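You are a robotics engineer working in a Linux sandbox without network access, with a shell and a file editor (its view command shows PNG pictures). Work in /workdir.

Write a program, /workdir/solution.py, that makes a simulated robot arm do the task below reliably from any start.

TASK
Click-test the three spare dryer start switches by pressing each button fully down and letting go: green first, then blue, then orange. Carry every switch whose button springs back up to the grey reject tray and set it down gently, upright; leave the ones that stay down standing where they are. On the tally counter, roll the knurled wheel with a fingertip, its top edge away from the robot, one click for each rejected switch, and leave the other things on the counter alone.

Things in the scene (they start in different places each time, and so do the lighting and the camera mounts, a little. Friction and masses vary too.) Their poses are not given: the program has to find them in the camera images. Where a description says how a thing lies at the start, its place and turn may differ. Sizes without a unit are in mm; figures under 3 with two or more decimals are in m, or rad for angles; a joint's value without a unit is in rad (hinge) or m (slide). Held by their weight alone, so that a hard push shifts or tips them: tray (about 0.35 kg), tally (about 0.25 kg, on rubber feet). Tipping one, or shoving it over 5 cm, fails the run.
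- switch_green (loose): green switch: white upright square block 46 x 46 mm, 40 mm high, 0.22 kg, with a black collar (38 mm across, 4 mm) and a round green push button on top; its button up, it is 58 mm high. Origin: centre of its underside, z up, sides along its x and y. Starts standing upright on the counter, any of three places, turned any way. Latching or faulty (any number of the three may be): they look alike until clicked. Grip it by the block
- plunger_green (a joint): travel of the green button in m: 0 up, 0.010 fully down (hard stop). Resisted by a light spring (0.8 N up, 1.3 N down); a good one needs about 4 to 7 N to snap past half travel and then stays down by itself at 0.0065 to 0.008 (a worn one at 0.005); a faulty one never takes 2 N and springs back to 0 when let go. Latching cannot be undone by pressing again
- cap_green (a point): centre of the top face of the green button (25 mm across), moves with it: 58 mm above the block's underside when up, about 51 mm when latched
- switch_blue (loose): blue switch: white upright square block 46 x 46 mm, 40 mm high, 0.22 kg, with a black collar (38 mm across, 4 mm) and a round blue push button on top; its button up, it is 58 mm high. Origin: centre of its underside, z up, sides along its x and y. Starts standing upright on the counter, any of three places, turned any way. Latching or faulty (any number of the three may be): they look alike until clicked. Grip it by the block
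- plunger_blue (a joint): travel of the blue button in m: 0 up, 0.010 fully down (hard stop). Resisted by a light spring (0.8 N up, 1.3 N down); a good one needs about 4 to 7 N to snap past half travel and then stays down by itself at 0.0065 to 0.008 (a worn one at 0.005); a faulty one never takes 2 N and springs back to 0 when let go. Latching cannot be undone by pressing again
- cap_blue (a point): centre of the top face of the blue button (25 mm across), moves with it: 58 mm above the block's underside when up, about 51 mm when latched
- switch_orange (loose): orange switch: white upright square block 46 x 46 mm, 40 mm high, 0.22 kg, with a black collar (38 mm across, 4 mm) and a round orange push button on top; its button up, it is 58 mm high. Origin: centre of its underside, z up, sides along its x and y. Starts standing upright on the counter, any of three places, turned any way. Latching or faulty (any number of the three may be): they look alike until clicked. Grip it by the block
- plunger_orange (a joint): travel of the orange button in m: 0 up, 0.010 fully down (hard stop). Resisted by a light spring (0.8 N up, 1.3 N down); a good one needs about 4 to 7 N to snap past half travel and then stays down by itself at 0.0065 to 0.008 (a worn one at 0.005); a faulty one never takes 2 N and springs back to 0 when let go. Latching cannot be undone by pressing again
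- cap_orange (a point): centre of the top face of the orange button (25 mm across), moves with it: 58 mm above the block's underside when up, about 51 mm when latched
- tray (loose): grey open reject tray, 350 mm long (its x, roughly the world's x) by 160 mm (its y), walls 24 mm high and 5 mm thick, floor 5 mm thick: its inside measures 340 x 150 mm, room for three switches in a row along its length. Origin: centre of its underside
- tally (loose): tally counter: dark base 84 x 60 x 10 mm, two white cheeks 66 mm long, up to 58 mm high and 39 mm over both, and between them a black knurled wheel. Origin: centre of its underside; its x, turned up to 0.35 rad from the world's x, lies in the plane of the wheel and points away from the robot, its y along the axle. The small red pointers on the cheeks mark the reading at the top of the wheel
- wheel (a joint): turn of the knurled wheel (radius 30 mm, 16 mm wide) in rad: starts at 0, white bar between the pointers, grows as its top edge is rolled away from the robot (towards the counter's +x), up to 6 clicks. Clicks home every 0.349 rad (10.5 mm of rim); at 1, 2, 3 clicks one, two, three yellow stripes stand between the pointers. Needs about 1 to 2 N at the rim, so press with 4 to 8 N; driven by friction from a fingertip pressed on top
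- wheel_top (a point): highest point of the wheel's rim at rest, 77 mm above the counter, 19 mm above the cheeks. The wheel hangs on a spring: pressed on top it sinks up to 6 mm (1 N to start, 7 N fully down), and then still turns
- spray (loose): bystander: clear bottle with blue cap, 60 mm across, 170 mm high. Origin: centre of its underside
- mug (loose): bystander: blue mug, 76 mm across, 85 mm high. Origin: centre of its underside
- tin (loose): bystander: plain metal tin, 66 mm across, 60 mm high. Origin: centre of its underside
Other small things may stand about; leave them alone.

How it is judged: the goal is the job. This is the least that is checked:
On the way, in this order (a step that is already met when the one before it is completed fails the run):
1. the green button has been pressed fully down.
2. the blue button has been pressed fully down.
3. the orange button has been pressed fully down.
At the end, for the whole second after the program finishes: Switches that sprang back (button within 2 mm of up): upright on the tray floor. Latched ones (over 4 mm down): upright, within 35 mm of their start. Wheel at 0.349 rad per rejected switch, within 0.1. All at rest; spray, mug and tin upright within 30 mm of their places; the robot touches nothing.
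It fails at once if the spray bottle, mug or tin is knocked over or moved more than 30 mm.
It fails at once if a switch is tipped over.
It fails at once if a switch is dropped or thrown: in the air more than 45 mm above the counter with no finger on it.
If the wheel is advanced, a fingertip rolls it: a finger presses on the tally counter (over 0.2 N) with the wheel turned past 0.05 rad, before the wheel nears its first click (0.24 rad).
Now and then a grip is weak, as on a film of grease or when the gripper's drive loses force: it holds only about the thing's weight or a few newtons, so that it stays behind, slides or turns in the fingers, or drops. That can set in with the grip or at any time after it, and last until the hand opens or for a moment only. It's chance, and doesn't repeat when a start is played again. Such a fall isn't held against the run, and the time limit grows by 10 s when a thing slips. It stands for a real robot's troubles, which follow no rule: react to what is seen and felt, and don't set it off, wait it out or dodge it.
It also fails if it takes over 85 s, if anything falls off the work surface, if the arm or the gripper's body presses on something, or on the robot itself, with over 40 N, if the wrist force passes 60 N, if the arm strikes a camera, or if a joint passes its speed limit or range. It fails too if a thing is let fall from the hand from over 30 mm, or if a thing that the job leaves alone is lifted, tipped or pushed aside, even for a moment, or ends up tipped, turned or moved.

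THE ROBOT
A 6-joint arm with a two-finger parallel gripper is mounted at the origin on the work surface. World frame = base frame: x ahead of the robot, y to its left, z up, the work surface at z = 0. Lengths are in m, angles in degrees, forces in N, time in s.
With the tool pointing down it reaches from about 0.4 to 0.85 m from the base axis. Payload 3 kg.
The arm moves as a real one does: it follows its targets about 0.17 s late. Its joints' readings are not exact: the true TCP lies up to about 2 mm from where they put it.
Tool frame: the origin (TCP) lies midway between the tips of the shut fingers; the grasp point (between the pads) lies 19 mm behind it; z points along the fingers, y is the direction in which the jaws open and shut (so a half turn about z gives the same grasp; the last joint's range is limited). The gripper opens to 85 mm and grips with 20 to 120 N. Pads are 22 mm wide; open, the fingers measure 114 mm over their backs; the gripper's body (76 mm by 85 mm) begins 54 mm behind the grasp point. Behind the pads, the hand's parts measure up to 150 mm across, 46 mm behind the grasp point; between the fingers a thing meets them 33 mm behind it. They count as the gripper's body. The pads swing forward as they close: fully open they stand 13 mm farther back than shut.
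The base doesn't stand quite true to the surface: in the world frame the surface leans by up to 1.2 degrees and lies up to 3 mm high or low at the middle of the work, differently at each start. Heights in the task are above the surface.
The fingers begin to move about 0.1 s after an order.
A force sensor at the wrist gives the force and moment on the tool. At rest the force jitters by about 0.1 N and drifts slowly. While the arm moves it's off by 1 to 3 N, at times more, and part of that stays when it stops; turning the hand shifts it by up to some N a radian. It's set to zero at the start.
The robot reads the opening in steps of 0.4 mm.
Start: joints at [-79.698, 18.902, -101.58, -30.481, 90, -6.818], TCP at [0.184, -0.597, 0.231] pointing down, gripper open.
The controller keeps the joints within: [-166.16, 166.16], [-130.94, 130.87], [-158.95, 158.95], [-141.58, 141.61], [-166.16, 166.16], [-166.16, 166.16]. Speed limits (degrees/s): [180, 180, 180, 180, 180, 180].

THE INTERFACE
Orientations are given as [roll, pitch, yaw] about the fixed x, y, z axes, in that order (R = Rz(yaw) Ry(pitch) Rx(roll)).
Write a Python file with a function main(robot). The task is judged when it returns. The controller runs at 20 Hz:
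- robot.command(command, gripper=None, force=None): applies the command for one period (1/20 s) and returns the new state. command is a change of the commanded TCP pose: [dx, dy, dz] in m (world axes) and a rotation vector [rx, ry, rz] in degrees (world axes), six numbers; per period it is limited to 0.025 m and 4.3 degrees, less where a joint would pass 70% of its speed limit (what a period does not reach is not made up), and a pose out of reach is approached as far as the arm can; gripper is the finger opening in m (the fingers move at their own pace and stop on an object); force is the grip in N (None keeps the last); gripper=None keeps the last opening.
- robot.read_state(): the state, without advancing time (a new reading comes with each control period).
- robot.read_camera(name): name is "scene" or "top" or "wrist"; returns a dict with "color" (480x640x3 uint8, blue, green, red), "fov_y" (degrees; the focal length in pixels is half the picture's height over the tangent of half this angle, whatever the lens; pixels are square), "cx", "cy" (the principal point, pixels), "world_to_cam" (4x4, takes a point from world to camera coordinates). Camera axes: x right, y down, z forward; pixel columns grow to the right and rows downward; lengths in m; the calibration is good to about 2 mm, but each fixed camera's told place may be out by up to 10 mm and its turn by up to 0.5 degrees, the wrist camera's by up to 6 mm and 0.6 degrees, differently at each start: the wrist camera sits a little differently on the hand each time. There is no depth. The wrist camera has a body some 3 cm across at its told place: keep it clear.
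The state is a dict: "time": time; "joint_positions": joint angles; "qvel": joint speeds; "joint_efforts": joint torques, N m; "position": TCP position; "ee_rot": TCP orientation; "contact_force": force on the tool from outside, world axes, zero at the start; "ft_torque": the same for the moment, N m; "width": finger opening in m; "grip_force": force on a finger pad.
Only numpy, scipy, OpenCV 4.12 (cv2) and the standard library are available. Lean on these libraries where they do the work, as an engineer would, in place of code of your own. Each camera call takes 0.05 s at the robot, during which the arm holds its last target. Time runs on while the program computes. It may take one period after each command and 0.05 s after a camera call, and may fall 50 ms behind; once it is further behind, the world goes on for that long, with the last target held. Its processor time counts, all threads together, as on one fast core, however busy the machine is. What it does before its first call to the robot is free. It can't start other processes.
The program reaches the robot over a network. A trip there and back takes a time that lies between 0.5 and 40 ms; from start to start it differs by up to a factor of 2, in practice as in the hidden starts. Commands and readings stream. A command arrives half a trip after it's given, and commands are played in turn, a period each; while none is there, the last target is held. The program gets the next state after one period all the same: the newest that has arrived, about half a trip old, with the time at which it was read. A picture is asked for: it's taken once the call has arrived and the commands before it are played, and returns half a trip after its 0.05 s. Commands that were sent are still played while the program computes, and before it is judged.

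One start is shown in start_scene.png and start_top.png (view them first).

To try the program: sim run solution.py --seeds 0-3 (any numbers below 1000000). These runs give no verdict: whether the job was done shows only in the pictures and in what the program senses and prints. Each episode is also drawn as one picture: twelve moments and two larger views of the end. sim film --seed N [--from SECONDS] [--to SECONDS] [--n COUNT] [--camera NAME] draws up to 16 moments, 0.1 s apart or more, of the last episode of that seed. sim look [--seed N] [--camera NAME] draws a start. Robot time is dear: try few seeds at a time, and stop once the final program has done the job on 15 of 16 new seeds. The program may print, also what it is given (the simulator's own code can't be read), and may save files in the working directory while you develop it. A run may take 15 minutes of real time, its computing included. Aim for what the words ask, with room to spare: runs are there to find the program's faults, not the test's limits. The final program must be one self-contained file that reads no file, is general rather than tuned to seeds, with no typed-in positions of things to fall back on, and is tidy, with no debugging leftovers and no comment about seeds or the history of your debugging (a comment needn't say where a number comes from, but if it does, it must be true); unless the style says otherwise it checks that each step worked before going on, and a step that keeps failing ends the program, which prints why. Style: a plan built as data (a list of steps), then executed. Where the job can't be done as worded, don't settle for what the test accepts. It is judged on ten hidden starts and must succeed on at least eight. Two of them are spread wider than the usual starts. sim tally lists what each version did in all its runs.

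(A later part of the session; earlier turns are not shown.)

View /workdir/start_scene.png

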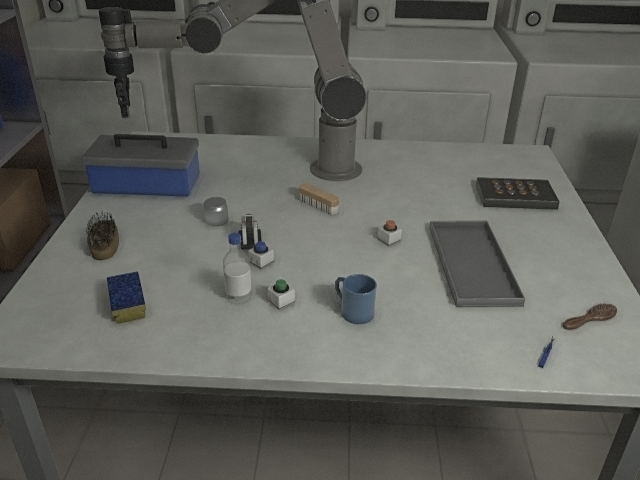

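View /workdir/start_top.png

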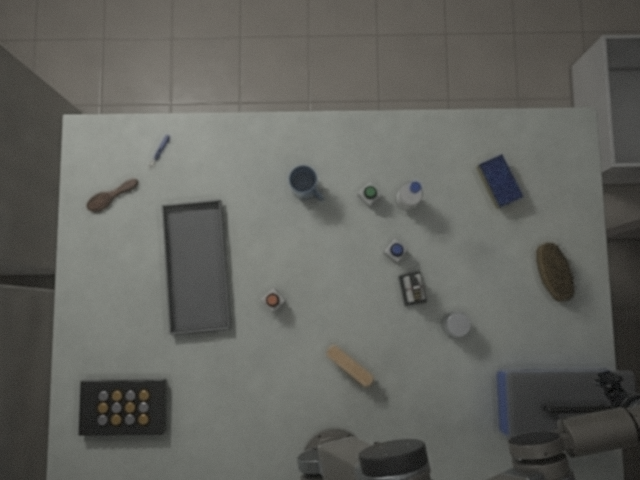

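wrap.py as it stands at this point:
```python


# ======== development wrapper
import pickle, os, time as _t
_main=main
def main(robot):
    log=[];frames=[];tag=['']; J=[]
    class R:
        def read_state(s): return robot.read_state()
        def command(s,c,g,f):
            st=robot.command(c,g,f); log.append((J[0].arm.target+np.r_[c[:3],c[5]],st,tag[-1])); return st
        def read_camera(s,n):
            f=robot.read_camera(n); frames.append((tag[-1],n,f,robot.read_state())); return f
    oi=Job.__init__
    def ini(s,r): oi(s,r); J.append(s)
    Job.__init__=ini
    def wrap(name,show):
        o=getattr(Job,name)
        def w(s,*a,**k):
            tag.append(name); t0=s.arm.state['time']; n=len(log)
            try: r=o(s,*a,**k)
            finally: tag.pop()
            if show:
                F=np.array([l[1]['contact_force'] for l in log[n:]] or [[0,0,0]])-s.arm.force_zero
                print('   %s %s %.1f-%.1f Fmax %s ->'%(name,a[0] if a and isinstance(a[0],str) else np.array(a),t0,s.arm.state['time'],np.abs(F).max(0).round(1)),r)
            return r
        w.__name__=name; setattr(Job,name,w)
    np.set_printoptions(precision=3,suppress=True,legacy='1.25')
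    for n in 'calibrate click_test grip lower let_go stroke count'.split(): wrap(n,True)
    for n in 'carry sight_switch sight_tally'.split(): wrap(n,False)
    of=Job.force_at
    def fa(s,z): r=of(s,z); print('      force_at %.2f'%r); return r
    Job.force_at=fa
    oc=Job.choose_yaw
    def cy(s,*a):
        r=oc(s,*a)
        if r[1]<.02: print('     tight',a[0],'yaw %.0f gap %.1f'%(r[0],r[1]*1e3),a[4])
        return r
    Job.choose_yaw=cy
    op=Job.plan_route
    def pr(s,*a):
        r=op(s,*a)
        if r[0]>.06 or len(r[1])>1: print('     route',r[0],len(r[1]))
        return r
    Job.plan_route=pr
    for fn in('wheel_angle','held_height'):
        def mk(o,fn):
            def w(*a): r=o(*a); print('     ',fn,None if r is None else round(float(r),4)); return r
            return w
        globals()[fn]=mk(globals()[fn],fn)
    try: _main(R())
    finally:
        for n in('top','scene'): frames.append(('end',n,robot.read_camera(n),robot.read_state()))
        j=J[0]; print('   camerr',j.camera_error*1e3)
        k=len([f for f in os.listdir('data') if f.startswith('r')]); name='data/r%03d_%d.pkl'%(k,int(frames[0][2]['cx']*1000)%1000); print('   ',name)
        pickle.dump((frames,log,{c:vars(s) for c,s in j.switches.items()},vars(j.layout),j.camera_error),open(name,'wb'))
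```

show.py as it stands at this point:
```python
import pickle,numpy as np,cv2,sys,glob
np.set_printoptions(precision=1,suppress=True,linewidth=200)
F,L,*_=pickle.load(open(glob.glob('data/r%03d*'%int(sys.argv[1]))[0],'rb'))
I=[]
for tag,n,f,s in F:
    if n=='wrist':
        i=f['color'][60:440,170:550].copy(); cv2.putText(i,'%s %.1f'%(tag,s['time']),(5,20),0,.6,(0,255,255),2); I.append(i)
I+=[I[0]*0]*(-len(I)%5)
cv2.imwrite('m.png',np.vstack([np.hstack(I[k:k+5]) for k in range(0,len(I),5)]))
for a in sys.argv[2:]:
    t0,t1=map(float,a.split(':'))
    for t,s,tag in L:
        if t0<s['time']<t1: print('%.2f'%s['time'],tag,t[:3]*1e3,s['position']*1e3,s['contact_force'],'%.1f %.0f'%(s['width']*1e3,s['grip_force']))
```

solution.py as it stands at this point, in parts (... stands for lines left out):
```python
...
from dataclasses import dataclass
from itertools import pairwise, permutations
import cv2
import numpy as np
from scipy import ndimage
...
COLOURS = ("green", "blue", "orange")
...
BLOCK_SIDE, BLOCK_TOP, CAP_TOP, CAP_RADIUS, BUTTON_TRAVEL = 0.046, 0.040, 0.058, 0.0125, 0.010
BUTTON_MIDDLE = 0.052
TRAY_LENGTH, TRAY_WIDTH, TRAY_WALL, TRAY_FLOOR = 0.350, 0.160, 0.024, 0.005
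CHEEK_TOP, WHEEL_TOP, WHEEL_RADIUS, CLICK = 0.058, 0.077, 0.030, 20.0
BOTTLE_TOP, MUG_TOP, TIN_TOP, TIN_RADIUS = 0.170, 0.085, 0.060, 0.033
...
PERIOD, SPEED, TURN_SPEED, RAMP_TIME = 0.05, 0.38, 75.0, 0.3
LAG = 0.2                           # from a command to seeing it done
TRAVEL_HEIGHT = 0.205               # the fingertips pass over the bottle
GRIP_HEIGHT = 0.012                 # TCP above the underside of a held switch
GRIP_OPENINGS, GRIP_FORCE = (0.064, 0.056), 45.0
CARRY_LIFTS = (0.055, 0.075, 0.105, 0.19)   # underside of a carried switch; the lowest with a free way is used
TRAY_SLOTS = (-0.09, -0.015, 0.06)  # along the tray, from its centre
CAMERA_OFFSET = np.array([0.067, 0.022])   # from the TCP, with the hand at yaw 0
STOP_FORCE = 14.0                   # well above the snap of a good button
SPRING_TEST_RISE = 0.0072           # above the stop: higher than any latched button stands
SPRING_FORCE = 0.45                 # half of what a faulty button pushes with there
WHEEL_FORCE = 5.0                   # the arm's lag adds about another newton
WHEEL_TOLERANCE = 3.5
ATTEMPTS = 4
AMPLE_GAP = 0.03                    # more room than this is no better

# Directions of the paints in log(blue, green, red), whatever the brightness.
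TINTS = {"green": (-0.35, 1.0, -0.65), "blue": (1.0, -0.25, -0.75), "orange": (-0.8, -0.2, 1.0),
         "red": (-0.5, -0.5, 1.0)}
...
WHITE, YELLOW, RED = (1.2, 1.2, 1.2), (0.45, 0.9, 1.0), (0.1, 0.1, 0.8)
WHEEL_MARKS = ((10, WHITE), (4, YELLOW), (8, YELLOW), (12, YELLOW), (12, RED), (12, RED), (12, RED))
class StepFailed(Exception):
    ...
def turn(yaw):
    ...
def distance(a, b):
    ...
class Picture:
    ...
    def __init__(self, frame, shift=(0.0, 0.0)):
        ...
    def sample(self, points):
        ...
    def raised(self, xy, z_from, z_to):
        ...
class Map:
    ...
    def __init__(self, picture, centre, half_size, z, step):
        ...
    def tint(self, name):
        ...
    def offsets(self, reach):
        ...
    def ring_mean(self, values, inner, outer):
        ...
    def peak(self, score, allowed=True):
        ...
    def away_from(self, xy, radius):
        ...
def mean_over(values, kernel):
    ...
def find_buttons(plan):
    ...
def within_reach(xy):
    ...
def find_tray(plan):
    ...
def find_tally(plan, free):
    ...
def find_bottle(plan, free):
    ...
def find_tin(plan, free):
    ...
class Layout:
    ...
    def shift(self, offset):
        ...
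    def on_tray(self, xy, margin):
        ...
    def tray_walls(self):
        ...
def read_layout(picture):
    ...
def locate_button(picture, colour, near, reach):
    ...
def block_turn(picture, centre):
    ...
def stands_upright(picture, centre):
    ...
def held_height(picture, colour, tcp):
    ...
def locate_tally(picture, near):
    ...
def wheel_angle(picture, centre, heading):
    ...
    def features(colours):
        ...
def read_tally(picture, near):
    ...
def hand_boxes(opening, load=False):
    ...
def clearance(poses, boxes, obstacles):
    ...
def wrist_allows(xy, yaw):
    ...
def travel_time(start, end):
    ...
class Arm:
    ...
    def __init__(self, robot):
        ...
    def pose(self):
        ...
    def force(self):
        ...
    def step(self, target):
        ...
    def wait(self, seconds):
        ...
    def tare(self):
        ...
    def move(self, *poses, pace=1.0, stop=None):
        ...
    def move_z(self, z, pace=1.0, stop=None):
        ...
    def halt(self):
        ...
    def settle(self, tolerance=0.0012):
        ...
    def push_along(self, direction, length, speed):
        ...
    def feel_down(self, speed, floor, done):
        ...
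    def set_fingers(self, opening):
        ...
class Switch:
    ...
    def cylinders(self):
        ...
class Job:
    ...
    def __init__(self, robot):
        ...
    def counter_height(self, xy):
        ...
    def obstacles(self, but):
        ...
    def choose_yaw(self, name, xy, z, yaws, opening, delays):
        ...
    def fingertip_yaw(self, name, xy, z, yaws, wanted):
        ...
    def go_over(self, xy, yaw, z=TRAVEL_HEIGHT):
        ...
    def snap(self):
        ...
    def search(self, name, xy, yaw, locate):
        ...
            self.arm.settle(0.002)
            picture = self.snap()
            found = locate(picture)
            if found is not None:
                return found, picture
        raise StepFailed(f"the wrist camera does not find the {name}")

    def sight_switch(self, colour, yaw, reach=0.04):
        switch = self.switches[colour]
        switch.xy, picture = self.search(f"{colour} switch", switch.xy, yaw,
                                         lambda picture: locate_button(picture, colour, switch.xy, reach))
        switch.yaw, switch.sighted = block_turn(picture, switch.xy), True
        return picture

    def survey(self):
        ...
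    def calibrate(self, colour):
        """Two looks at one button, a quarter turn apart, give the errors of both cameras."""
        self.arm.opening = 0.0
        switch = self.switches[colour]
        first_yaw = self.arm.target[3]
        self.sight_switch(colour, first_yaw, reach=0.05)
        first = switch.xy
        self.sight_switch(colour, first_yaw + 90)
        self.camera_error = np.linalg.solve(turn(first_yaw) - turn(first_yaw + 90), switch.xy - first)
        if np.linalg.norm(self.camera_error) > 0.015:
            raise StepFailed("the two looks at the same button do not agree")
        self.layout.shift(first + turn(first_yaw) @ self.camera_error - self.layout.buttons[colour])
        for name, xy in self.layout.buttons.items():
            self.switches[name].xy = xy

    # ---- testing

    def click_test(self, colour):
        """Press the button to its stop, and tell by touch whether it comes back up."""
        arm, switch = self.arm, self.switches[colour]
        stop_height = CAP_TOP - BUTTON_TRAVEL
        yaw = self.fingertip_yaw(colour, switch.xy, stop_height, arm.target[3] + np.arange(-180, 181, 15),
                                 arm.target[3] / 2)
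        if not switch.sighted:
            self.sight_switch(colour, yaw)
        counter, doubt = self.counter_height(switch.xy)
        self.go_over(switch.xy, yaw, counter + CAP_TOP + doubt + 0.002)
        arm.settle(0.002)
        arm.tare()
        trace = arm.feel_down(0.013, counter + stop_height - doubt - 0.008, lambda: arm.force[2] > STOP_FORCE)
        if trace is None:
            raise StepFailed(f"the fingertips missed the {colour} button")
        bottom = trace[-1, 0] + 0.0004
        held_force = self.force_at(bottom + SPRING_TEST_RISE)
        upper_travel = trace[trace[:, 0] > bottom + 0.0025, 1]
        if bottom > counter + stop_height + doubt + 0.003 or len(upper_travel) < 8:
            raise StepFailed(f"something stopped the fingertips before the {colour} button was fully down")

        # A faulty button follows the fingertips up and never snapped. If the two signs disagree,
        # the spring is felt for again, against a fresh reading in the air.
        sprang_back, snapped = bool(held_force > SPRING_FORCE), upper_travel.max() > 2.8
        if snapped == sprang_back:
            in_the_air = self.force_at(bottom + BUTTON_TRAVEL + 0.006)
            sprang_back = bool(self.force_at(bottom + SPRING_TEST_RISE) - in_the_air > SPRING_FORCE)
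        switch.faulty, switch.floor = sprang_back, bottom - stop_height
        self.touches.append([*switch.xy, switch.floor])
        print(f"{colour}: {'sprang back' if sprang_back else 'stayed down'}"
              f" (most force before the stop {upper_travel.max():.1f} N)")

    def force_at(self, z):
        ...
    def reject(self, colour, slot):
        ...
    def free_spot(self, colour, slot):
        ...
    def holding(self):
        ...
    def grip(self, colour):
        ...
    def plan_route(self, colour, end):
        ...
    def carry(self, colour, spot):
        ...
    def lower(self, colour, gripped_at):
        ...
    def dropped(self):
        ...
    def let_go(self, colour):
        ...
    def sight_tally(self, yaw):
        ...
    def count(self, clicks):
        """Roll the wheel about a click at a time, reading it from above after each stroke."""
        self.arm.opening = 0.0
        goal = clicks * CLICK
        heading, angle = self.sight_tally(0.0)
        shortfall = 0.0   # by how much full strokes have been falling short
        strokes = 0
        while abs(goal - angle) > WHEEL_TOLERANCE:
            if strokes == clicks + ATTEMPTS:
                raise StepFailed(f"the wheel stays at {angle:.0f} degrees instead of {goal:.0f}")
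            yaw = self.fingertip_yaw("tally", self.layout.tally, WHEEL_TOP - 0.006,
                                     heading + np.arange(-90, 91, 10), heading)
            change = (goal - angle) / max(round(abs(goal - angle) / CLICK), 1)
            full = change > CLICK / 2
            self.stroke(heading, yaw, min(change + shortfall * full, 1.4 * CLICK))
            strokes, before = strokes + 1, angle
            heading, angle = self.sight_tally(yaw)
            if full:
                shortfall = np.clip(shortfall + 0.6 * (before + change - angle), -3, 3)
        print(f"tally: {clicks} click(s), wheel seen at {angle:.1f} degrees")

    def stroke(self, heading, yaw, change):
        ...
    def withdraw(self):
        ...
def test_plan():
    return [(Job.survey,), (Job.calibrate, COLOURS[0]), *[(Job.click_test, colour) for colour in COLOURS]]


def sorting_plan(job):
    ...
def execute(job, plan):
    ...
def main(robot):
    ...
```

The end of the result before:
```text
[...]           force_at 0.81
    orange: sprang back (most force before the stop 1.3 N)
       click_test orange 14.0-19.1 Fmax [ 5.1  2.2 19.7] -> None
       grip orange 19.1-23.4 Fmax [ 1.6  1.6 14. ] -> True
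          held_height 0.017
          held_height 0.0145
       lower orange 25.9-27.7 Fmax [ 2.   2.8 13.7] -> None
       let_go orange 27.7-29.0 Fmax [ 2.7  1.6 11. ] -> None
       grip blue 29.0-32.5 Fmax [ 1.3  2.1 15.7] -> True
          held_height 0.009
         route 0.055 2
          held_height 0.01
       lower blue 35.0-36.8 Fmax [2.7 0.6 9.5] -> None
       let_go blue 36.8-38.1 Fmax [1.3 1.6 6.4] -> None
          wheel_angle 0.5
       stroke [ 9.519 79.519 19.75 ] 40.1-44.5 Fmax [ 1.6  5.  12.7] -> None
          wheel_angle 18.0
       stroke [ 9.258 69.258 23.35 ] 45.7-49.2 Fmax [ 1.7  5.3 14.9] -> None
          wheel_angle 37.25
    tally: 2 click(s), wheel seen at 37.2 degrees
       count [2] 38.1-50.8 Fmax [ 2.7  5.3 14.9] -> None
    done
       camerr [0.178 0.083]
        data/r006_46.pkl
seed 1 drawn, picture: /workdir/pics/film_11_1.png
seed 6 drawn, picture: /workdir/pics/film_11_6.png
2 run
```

```bash
cd /workdir; python3 show.py 6 47.3:49.6;  python3 show.py 7 57.2:59.3
```

View /workdir/pics/film_11_1.png

```text
47.31 stroke [ 663.7 -180.9   78.3] [ 663.9 -181.2   80.6] [-0.4 -0.7 -0.1] 0.0 0
47.36 stroke [ 663.7 -180.9   77.5] [ 663.9 -181.1   80.2] [-0.5 -0.7  0.1] 0.0 0
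47.41 stroke [ 663.7 -180.9   76.7] [ 663.9 -181.1   79.7] [-0.6 -0.5 -0.1] 0.0 0
47.46 stroke [ 663.7 -180.9   75.9] [ 663.9 -181.1   79. ] [-0.2 -0.  -0.1] 0.0 0
47.51 stroke [ 663.7 -180.9   75.1] [ 663.9 -181.1   78.3] [-0.6 -0.  -0. ] 0.0 0
47.56 stroke [ 663.7 -180.9   74.3] [ 663.9 -181.1   77.5] [-0.6  0.   0.3] 0.0 0
47.61 stroke [ 663.7 -180.9   73.5] [ 663.9 -181.1   76.8] [-0.5 -0.5  1.1] -0.0 1
47.66 stroke [ 663.7 -180.9   72.7] [ 664.  -181.1   76.1] [-0.7 -0.3  1.8] -0.0 1
47.71 stroke [ 663.7 -180.9   71.9] [ 664.  -181.1   75.4] [-0.4 -0.1  2.4] -0.0 1
47.76 stroke [ 663.7 -180.9   71.1] [ 664.1 -181.1   74.7] [-0.8  0.2  3.2] -0.0 2
47.81 stroke [ 663.7 -180.9   70.3] [ 664.1 -181.1   73.9] [-0.5  0.3  4. ] -0.0 2
47.86 stroke [ 663.7 -180.9   69.5] [ 664.1 -181.1   73.1] [-0.5  0.5  4.7] -0.0 2
47.91 stroke [ 663.7 -180.9   68.7] [ 664.1 -181.1   72.4] [-0.8  0.8  5.7] -0.0 3
47.96 stroke [ 663.7 -180.9   71.4] [ 664.2 -181.1   71.6] [-0.9  0.7  5.9] -0.0 3
48.01 stroke [ 664.7 -180.7   71.4] [ 664.2 -181.1   71.3] [-0.9  0.5  7.4] -0.0 4
48.06 stroke [ 665.6 -180.5   71.4] [ 664.2 -181.1   71.3] [-0.8  0.6  7.4] -0.0 4
48.11 stroke [ 666.6 -180.4   71.4] [ 664.2 -181.1   71.3] [-0.8  0.7  7.2] -0.0 4
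48.16 stroke [ 667.6 -180.2   71.4] [ 664.2 -181.    71.3] [-0.9 -0.6  7.6] -0.0 4
48.21 stroke [ 668.6 -180.1   71.4] [ 664.3 -180.6   70.9] [-1.6 -4.  14.7] -0.0 8
48.26 stroke [ 669.6 -179.9   71.4] [ 665.2 -180.6   71.2] [-1.  -3.2 10.9] -0.0 5
48.31 stroke [ 670.6 -179.7   71.4] [ 666.2 -180.5   71.3] [-1.  -2.7  7.9] -0.0 4
48.36 stroke [ 671.6 -179.6   71.4] [ 667.2 -180.3   71.2] [-1.3 -3.   9.5] -0.0 5
48.41 stroke [ 672.5 -179.4   71.4] [ 668.1 -180.2   71.3] [-1.9 -2.7  9.7] -0.0 5
48.46 stroke [ 673.5 -179.3   71.4] [ 669.  -180.1   71.3] [-0.6 -2.4  9.6] -0.0 5
48.51 stroke [ 674.5 -179.1   71.4] [ 670.1 -179.9   71.3] [ 1.1 -2.5  8.9] 0.0 4
48.56 stroke [ 675.5 -178.9   71.4] [ 671.1 -179.7   71.3] [ 1.1 -2.9  8.7] -0.0 4
48.61 stroke [ 676.1 -178.8   71.4] [ 672.1 -179.5   71.3] [ 0.5 -2.7  8.7] -0.0 5
48.66 stroke [ 676.4 -178.8   71.4] [ 673.  -179.4   71.3] [-0.2 -3.1  9.1] -0.0 5
48.71 stroke [ 676.5 -178.8   71.4] [ 673.8 -179.3   71.3] [-0.4 -3.1  9.5] -0.0 5
48.76 stroke [ 676.7 -178.7   71.4] [ 674.4 -179.2   71.3] [-0.5 -2.7  9.5] -0.0 5
48.81 stroke [ 677.  -178.7   71.4] [ 674.8 -179.1   71.3] [-0.4 -3.2  9.2] -0.0 5
48.86 stroke [ 677.2 -178.7   71.4] [ 675.2 -179.1   71.3] [-0.5 -3.2  9.4] -0.0 5
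48.91 stroke [ 677.3 -178.6   71.4] [ 675.5 -179.    71.3] [-0.2 -3.1  9.2] -0.0 5
48.96 stroke [ 677.3 -178.6   71.4] [ 675.7 -179.    71.3] [-0.1 -3.2  9.4] -0.0 5
49.01 stroke [ 677.3 -178.6   71.4] [ 675.9 -179.    71.3] [-0.1 -3.   9.2] -0.0 5
49.06 stroke [ 677.3 -178.6   92.3] [ 676.  -178.9   71.3] [-0.1 -3.1  9.3] -0.0 5
49.11 stroke [ 677.3 -178.6   92.3] [ 675.5 -178.8   71.2] [ 0.7 -5.9 10.4] -0.0 6
49.16 stroke [ 677.3 -178.6   92.3] [ 674.3 -178.2   73.3] [-0.3 -2.7  3.3] -0.0 2
49.21 sight_tally [ 677.3 -178.6   95.4] [ 673.9 -178.    76.8] [-0.2 -0.9  0.7] -0.0 0
49.26 sight_tally [ 677.3 -178.6  101.5] [ 673.9 -178.    80.5] [-0.3  0.1 -0.6] 0.0 0
49.31 sight_tally [ 677.3 -178.6  110.8] [ 674.4 -178.2   85.1] [ 0.4 -0.9 -0.2] 0.0 0
49.36 sight_tally [ 677.3 -178.6  123.1] [ 675.  -178.4   91. ] [ 0.3 -0.2 -0.7] 0.0 0
49.41 sight_tally [ 677.3 -178.6  138.6] [ 675.5 -178.6   98.6] [ 0.  -0.5 -0.7] 0.0 0
49.46 sight_tally [ 677.3 -178.6  157.1] [ 675.8 -178.7  108. ] [ 0.4  0.3 -1.4] 0.0 0
49.51 sight_tally [ 676.9 -181.4  172.8] [ 676.  -178.8  119.6] [-1.2  0.2 -0.4] 0.0 0
49.56 sight_tally [ 676.  -187.3  185.4] [ 676.5 -179.   133.4] [-1.  -1.9  0.2] 0.0 0
57.23 stroke [ 558.4 -372.9   76.2] [ 558.5 -373.2   79.3] [-0.   1.1 -0.3] 0.0 0
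57.27 stroke [ 558.4 -372.9   75.4] [ 558.5 -373.2   78.6] [-0.2  1.2 -0.4] 0.0 0
57.33 stroke [ 558.4 -372.9   74.6] [ 558.5 -373.2   77.8] [ 0.1  1.1 -0.1] 0.0 0
57.38 stroke [ 558.4 -372.9   73.8] [ 558.6 -373.2   77.1] [-0.   1.1  1.3] 0.0 0
57.42 stroke [ 558.4 -372.9   73. ] [ 558.6 -373.2   76.4] [-0.3  1.3  2.1] 0.0 1
57.48 stroke [ 558.4 -372.9   72.2] [ 558.6 -373.2   75.6] [-0.5  1.4  3. ] 0.0 1
57.52 stroke [ 558.4 -372.9   71.4] [ 558.7 -373.2   74.9] [-0.6  1.8  3.4] -0.0 2
57.58 stroke [ 558.4 -372.9   70.6] [ 558.7 -373.2   74.1] [-0.5  2.   4. ] -0.0 2
57.62 stroke [ 558.4 -372.9   69.8] [ 558.7 -373.2   73.4] [-0.8  2.3  4.9] -0.0 2
57.67 stroke [ 558.4 -372.9   69. ] [ 558.8 -373.2   72.6] [-0.5  2.1  5.6] -0.0 3
57.73 stroke [ 558.4 -372.9   71.6] [ 558.8 -373.2   71.9] [-0.2  2.9  6.3] -0.0 3
57.77 stroke [ 559.3 -372.6   71.6] [ 558.8 -373.2   71.5] [-0.5  2.5  6.2] -0.0 3
57.83 stroke [ 560.2 -372.2   71.6] [ 558.8 -373.2   71.4] [-0.6  2.4  6.5] -0.0 3
57.88 stroke [ 561.1 -371.8   71.6] [ 558.9 -373.1   71.5] [-0.5  1.5  6.4] -0.0 3
57.92 stroke [ 562.1 -371.5   71.6] [ 559.2 -372.6   71.5] [ 0.7 -1.2  6.5] 0.0 3
57.98 stroke [ 563.  -371.1   71.6] [ 559.5 -372.2   71.5] [ 0.8 -2.4  6.9] 0.0 3
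58.02 stroke [ 563.9 -370.7   71.6] [ 559.9 -371.6   71.5] [ 0.7 -3.2  9.6] 0.0 4
58.08 stroke [ 564.9 -370.4   71.6] [ 560.5 -371.3   71.4] [ 1.2 -4.5 11.4] 0.0 6
58.12 stroke [ 565.8 -370.    71.6] [ 561.5 -371.    71.5] [ 0.4 -4.   9.5] 0.0 5
58.17 stroke [ 566.7 -369.6   71.6] [ 562.3 -370.6   71.4] [-1.5 -1.8  7.6] 0.0 4
58.23 stroke [ 567.7 -369.3   71.6] [ 563.4 -370.2   71.5] [ 0.8 -0.3  6.1] 0.0 3
58.27 stroke [ 568.6 -368.9   71.6] [ 564.4 -369.7   71.4] [ 1.2 -1.3  7.5] 0.0 4
58.33 stroke [ 569.  -368.7   71.6] [ 565.3 -369.3   71.4] [ 0.9 -1.3  7.1] 0.0 4
58.38 stroke [ 569.2 -368.7   71.6] [ 566.1 -369.    71.4] [ 1.4 -1.1  7.9] 0.0 4
58.42 stroke [ 569.3 -368.6   71.6] [ 566.9 -368.7   71.5] [ 1.1 -1.6  7.7] 0.0 4
58.48 stroke [ 569.5 -368.5   71.6] [ 567.4 -368.5   71.5] [ 0.5 -2.   7.8] 0.0 4
58.52 stroke [ 569.8 -368.4   71.6] [ 567.8 -368.4   71.5] [ 0.7 -1.8  7.7] 0.0 4
58.58 stroke [ 570.  -368.3   71.6] [ 568.1 -368.3   71.5] [ 0.9 -1.8  7.8] 0.0 4
58.62 stroke [ 570.  -368.3   71.6] [ 568.3 -368.2   71.5] [ 0.8 -1.8  7.9] 0.0 4
58.67 stroke [ 570.  -368.3   71.6] [ 568.6 -368.1   71.5] [ 0.7 -1.8  8.1] 0.0 4
58.73 stroke [ 570.  -368.3   71.6] [ 568.7 -368.    71.5] [ 0.9 -1.8  7.9] 0.0 4
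58.77 stroke [ 570.  -368.3   91.8] [ 568.8 -368.    71.5] [ 0.8 -1.8  8. ] 0.0 4
58.83 stroke [ 570.  -368.3   91.8] [ 568.4 -367.7   71.4] [ 2.5 -4.4  9.2] 0.0 6
58.88 stroke [ 570.  -368.3   91.8] [ 567.5 -366.9   73.6] [0.8 0.1 3.1] 0.0 2
58.92 sight_tally [ 570.  -368.3   94.7] [ 567.1 -366.5   77. ] [0.1 1.1 0.3] 0.0 0
58.98 sight_tally [ 570.  -368.3  100.4] [ 567.2 -366.6   80.7] [-0.6  1.2 -0.4] 0.0 0
59.02 sight_tally [ 570.  -368.3  109.1] [ 567.6 -366.9   85.2] [ 0.3 -0.2 -0.7] 0.0 0
59.08 sight_tally [ 570.  -368.3  120.6] [ 568.1 -367.3   90.7] [-0.8 -0.1 -1.1] 0.0 0
59.12 sight_tally [ 570.  -368.3  135. ] [ 568.5 -367.7   97.9] [-0.3  0.5 -0.1] 0.0 0
59.17 sight_tally [ 570.  -368.3  152.3] [ 568.7 -367.9  106.6] [ 1.6  0.9 -1.2] 0.0 0
59.23 sight_tally [ 569.  -369.1  168.3] [ 568.9 -368.   117.5] [-1.   1.2 -0.8] 0.0 0
59.27 sight_tally [ 565.7 -371.7  181.4] [ 569.1 -368.2  130.6] [0.5 2.8 0.7] 0.0 0
```

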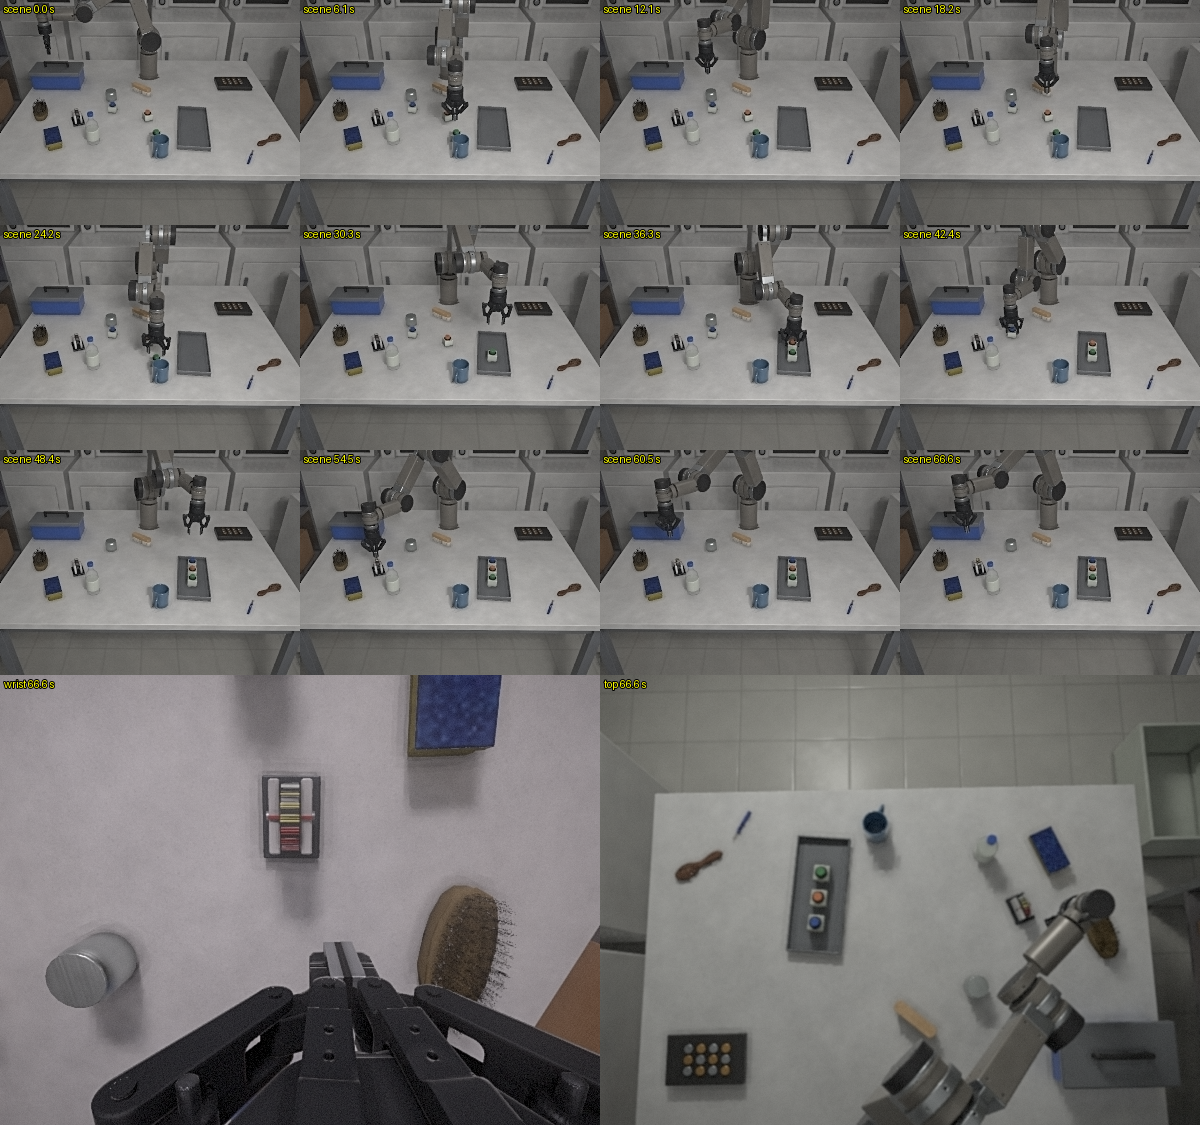

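```bash
cd /workdir; python3 - <<'E'
exec(open('ed.py').read())
rep("WHEEL_FORCE = 5.0","WHEEL_FORCE = 4.2")
rep("STOP_FORCE = 14.0","STOP_FORCE = 16.0")
rep("shortfall = 0.0   # by how much full strokes have been falling short","rollback = 2.0   # lifting off turns the wheel back a little; each stroke refines this")
rep("            full = change > CLICK / 2\n","")
rep("min(change + shortfall * full, 1.4 * CLICK)","change + rollback")
rep('''            if full:
                shortfall = np.clip(shortfall + 0.6 * (before + change - angle), -3, 3)''','''            rollback = np.clip(rollback + 0.6 * (before + change - angle), -2, 5)''')
save()
w=open('wrap.py').read()
w=w.replace("print('     ',fn,None if r is None else round(float(r),4))","print(fn[:4],None if r is None else round(float(r),4),end=' ')").replace("print('      force_at %.2f'%r)","print('F %.2f'%r,end=' ')")
w=w.replace("k=len([f for f in os.listdir('data') if f.startswith('r')]); name='data/r%03d_%d.pkl'%(k,int(frames[0][2]['cx']*1000)%1000)","name='data/s%04d.pkl'%(int(frames[0][2]['world_to_cam'][2][3]*1e7)%10000)")
open('wrap.py','w').write(w)
E
sed -i "s#glob.glob('data/r%03d\*'%int(sys.argv\[1\]))\[0\]#'data/s%s.pkl'%sys.argv[1]#" show.py
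cat > summ.py <<'E'
import pickle,re,sys,cv2,numpy as np
txt=open(sys.argv[1]).read(); rows=[]
for seed,fn in re.findall(r'seed (\d+): .*?(data/s\d+\.pkl)',txt,re.S):
    F,L,*_=pickle.load(open(fn,'rb'))
    a=F[0][2]['color'][110:400,130:530].copy(); b=F[-2][2]['color'][110:400,130:530]; sc=F[-1][2]['color'][130:350,170:560]
    w=[f for f in F if f[1]=='wrist'][-1][2]['color'][85:195,275:375]
    cv2.putText(a,seed,(5,25),0,.8,(0,255,255),2)
    rows.append(np.hstack([a,b,cv2.resize(sc,(514,290)),cv2.resize(w,(264,290),interpolation=cv2.INTER_CUBIC)]))
    f=np.array([l[1]['contact_force'] for l in L]); t=np.array([l[1]['time'] for l in L]); tag=np.array([l[2] for l in L]); z=np.array([l[1]['position'][2] for l in L]); wd=np.array([l[1]['width'] for l in L])
    n=np.linalg.norm(f,axis=1)
    free=np.isin(tag,['sight_switch','sight_tally'])&(z>.09)|np.isin(tag,['click_test'])&(z>.075)|(tag=='grip')&(wd>.05)|(tag=='stroke')&(z>.09)
    print(seed,fn,'free max %.1f at %.1f'%(n[free].max(),t[free][n[free].argmax()]),'carry lateral %.1f'%np.max(np.hypot(*f[tag=='carry'][:,:2].T),initial=0))
cv2.imwrite('m.png',np.vstack(rows))
E
cat solution.py wrap.py > dev.py; sim run dev.py --seeds 100-105 > o1.txt; grep -v "picture\|printed" o1.txt; python3 summ.py o1.txt
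```

View /workdir/m.png

```text
seed 100: ran (53.42 s, 0.17 s of it while the program computed)
  peaks (forces smoothed over 0.04 s; joint_speed as a share of its limit): {'wrist_N': 24.73, 'joint_speed': 0.45}
       calibrate green 0.0-4.3 Fmax [2.2 1.6 2.3] -> None
    F 0.60 green: sprang back (most force before the stop 1.2 N)
       click_test green 4.3-8.8 Fmax [ 4.6  2.6 23.9] -> None
    F 0.01 blue: stayed down (most force before the stop 10.5 N)
       click_test blue 8.8-14.7 Fmax [ 5.4  2.5 25.1] -> None
    F 0.68 orange: sprang back (most force before the stop 1.1 N)
       click_test orange 14.7-20.7 Fmax [ 4.9  2.  25.2] -> None
       grip orange 20.7-23.8 Fmax [ 1.5  1.5 10.7] -> True
    held 0.005 held 0.0065    lower orange 26.2-28.2 Fmax [1.5 2.1 7. ] -> None
       let_go orange 28.2-29.5 Fmax [1.5 1.3 5.9] -> None
       grip green 29.5-33.6 Fmax [ 2.  3. 13.] -> True
    held 0.0055      route 0.055 2
    held 0.0055    lower green 36.6-38.4 Fmax [ 3.2  0.8 13.7] -> None
       let_go green 38.4-39.7 Fmax [1.8 1.9 9.7] -> None
    whee 0.5    stroke [21.472 21.472 21.75 ] 41.7-45.6 Fmax [2.5 3.2 6.1] -> None
    whee 18.75    stroke [21.734 21.734 24.15 ] 46.7-50.3 Fmax [2.  3.5 6.2] -> None
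    whee 41.25 tally: 2 click(s), wheel seen at 41.2 degrees
       count [2] 39.7-51.5 Fmax [3.3 3.5 6.2] -> None
    done
       camerr [ 3.418 -0.633]
        data/s1675.pkl
seed 101: ran (40.6 s, 0.17 s of it while the program computed)
  peaks (forces smoothed over 0.04 s; joint_speed as a share of its limit): {'wrist_N': 28.93, 'joint_speed': 0.51}
       calibrate green 0.0-4.5 Fmax [2.3 2.2 3.5] -> None
    F 0.60 green: sprang back (most force before the stop 1.1 N)
       click_test green 4.5-9.2 Fmax [ 6.1  3.1 24.2] -> None
    F -0.09 blue: stayed down (most force before the stop 8.8 N)
       click_test blue 9.2-15.2 Fmax [ 6.1  1.8 22.5] -> None
    F -0.17 orange: stayed down (most force before the stop 7.6 N)
       click_test orange 15.2-20.9 Fmax [ 8.   1.8 28.5] -> None
       grip green 20.9-24.8 Fmax [ 6.   2.3 28.3] -> True
    held 0.007 held 0.0035    lower green 27.7-30.0 Fmax [ 3.4  1.1 12.8] -> None
       let_go green 30.0-31.4 Fmax [ 2.4  1.9 11.1] -> None
    whee -0.5    stroke [-20.697 -20.697  22.5  ] 33.7-37.5 Fmax [2.2 2.8 5.4] -> None
    whee 20.75 tally: 1 click(s), wheel seen at 20.8 degrees
       count [1] 31.4-38.7 Fmax [2.5 2.8 5.4] -> None
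    done
       camerr [ 2.275 -0.927]
        data/s9960.pkl
seed 102: ran (25.21 s, 0.17 s of it while the program computed)
  peaks (forces smoothed over 0.04 s; joint_speed as a share of its limit): {'wrist_N': 29.87, 'joint_speed': 0.45}
       calibrate green 0.0-5.0 Fmax [2.1 2.2 3. ] -> None
    F -0.24 green: stayed down (most force before the stop 7.3 N)
       click_test green 5.0-9.7 Fmax [ 7.9  2.3 26.3] -> None
    F -0.04 blue: stayed down (most force before the stop 11.3 N)
       click_test blue 9.7-15.9 Fmax [ 6.8  2.8 25.1] -> None
    F -0.14 orange: stayed down (most force before the stop 7.8 N)
       click_test orange 15.9-21.3 Fmax [ 9.   2.1 29.5] -> None
    whee 0.75 tally: 0 click(s), wheel seen at 0.8 degrees
       count [0] 21.3-23.3 Fmax [2.  2.5 2.6] -> None
    done
       camerr [-2.74  -1.695]
        data/s5537.pkl
seed 103: ran (41.22 s, 0.17 s of it while the program computed)
  peaks (forces smoothed over 0.04 s; joint_speed as a share of its limit): {'wrist_N': 26.85, 'joint_speed': 0.46}
       calibrate green 0.0-4.5 Fmax [2.2 2.5 2.5] -> None
    F -0.19 green: stayed down (most force before the stop 5.3 N)
       click_test green 4.5-9.3 Fmax [ 5.3  2.5 23.1] -> None
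    F 0.67 blue: sprang back (most force before the stop 1.2 N)
       click_test blue 9.3-14.4 Fmax [ 6.3  2.3 26.9] -> None
    F -0.21 orange: stayed down (most force before the stop 9.4 N)
       click_test orange 14.4-21.1 Fmax [ 4.9  2.1 21.2] -> None
       grip blue 21.1-25.4 Fmax [ 1.8  3.  13.2] -> True
    held 0.0025 held 0.002    lower blue 28.1-30.5 Fmax [ 3.1  1.2 15.8] -> None
       let_go blue 30.5-31.8 Fmax [ 2.1  2.3 12.3] -> None
    whee 0.25    stroke [-15.686 -15.686  21.75 ] 34.2-38.1 Fmax [2.5 2.6 6. ] -> None
    whee 19.0 tally: 1 click(s), wheel seen at 19.0 degrees
       count [1] 31.8-39.3 Fmax [2.5 2.6 6. ] -> None
    done
       camerr [2.43  1.724]
        data/s3913.pkl
seed 104: ran (52.88 s, 0.18 s of it while the program computed)
  peaks (forces smoothed over 0.04 s; joint_speed as a share of its limit): {'wrist_N': 31.78, 'joint_speed': 0.57}
       calibrate green 0.0-5.0 Fmax [2.  2.8 2.5] -> None
    F 0.71 green: sprang back (most force before the stop 1.2 N)
       click_test green 5.0-9.4 Fmax [ 8.8  2.3 31.2] -> None
    F -0.00 blue: stayed down (most force before the stop 8.7 N)
       click_test blue 9.4-14.8 Fmax [ 8.2  2.4 30.4] -> None
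    F 1.03 orange: sprang back (most force before the stop 1.5 N)
       click_test orange 14.8-20.6 Fmax [ 6.9  2.3 24.6] -> None
       grip green 20.6-24.9 Fmax [ 6.9  1.9 30.2] -> True
    held 0.009 held 0.009    lower green 27.6-29.4 Fmax [ 6.4  3.  22.3] -> None
       let_go green 29.4-30.7 Fmax [ 5.4  2.4 18.7] -> None
       grip orange 30.7-34.4 Fmax [ 2.7  3.  15. ] -> True
    held 0.013 held 0.0135    lower orange 36.5-38.3 Fmax [ 4.2  2.1 15.3] -> None
       let_go orange 38.3-39.6 Fmax [ 3.2  2.2 11.9] -> None
    whee 0.5    stroke [ 8.326  8.326 21.75 ] 41.4-45.1 Fmax [1.7 3.5 5.9] -> None
    whee 19.75    stroke [ 8.39  8.39 22.55] 46.3-49.8 Fmax [2.1 3.7 5.9] -> None
    whee 39.5 tally: 2 click(s), wheel seen at 39.5 degrees
       count [2] 39.6-51.0 Fmax [2.2 3.7 6.1] -> None
    done
       camerr [ 2.048 -2.506]
        data/s8045.pkl
seed 105: ran (68.63 s, 0.17 s of it while the program computed)
  peaks (forces smoothed over 0.04 s; joint_speed as a share of its limit): {'wrist_N': 28.75, 'joint_speed': 0.48}
       calibrate green 0.0-5.0 Fmax [2.2 2.5 2.5] -> None
    F 0.75 green: sprang back (most force before the stop 1.3 N)
       click_test green 5.0-9.4 Fmax [ 5.9  1.4 24.1] -> None
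    F 0.75 blue: sprang back (most force before the stop 1.3 N)
       click_test blue 9.4-15.2 Fmax [ 6.7  2.4 28.8] -> None
    F 0.64 orange: sprang back (most force before the stop 1.1 N)
       click_test orange 15.2-21.2 Fmax [ 4.8  3.5 24.2] -> None
       grip blue 21.2-25.1 Fmax [ 2.   2.9 20. ] -> True
    held 0.007 held 0.0065    lower blue 27.1-29.2 Fmax [ 3.2  2.2 14.2] -> None
       let_go blue 29.2-30.5 Fmax [ 2.1  1.7 10.2] -> None
       grip green 30.5-34.4 Fmax [2.1 3.1 9.9] -> True
    held 0.005 held 0.005    lower green 36.9-38.6 Fmax [ 2.5  0.9 11.4] -> None
       let_go green 38.6-39.9 Fmax [1.8 1.  8.1] -> None
       grip orange 39.9-44.2 Fmax [ 2.5  2.7 16.8] -> True
    held 0.005 held 0.005    lower orange 47.1-48.9 Fmax [ 3.2  1.4 14.4] -> None
       let_go orange 48.9-50.2 Fmax [ 1.9  1.9 10.8] -> None
    whee 0.5    stroke [23.079 23.079 21.833] 53.0-56.8 Fmax [2.3 4.6 9.7] -> None
    whee 19.75    stroke [23.345 23.345 22.475] 57.9-61.2 Fmax [2.9 4.2 6.5] -> None
    whee 39.75    stroke [23.253 23.253 22.675] 62.3-65.6 Fmax [2.3 3.1 6. ] -> None
    whee 59.25 tally: 3 click(s), wheel seen at 59.2 degrees
       count [3] 50.2-66.7 Fmax [2.8 4.4 9.7] -> None
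    done
       camerr [-2.199  2.966]
        data/s6844.pkl
6 run
100 data/s1675.pkl free max 3.6 at 9.3 carry lateral 3.1
101 data/s9960.pkl free max 4.7 at 9.8 carry lateral 3.6
102 data/s5537.pkl free max 3.7 at 16.7 carry lateral 0.0
103 data/s3913.pkl free max 4.6 at 34.8 carry lateral 4.0
104 data/s8045.pkl free max 3.6 at 5.3 carry lateral 2.6
105 data/s6844.pkl free max 3.7 at 41.8 carry lateral 3.2
```

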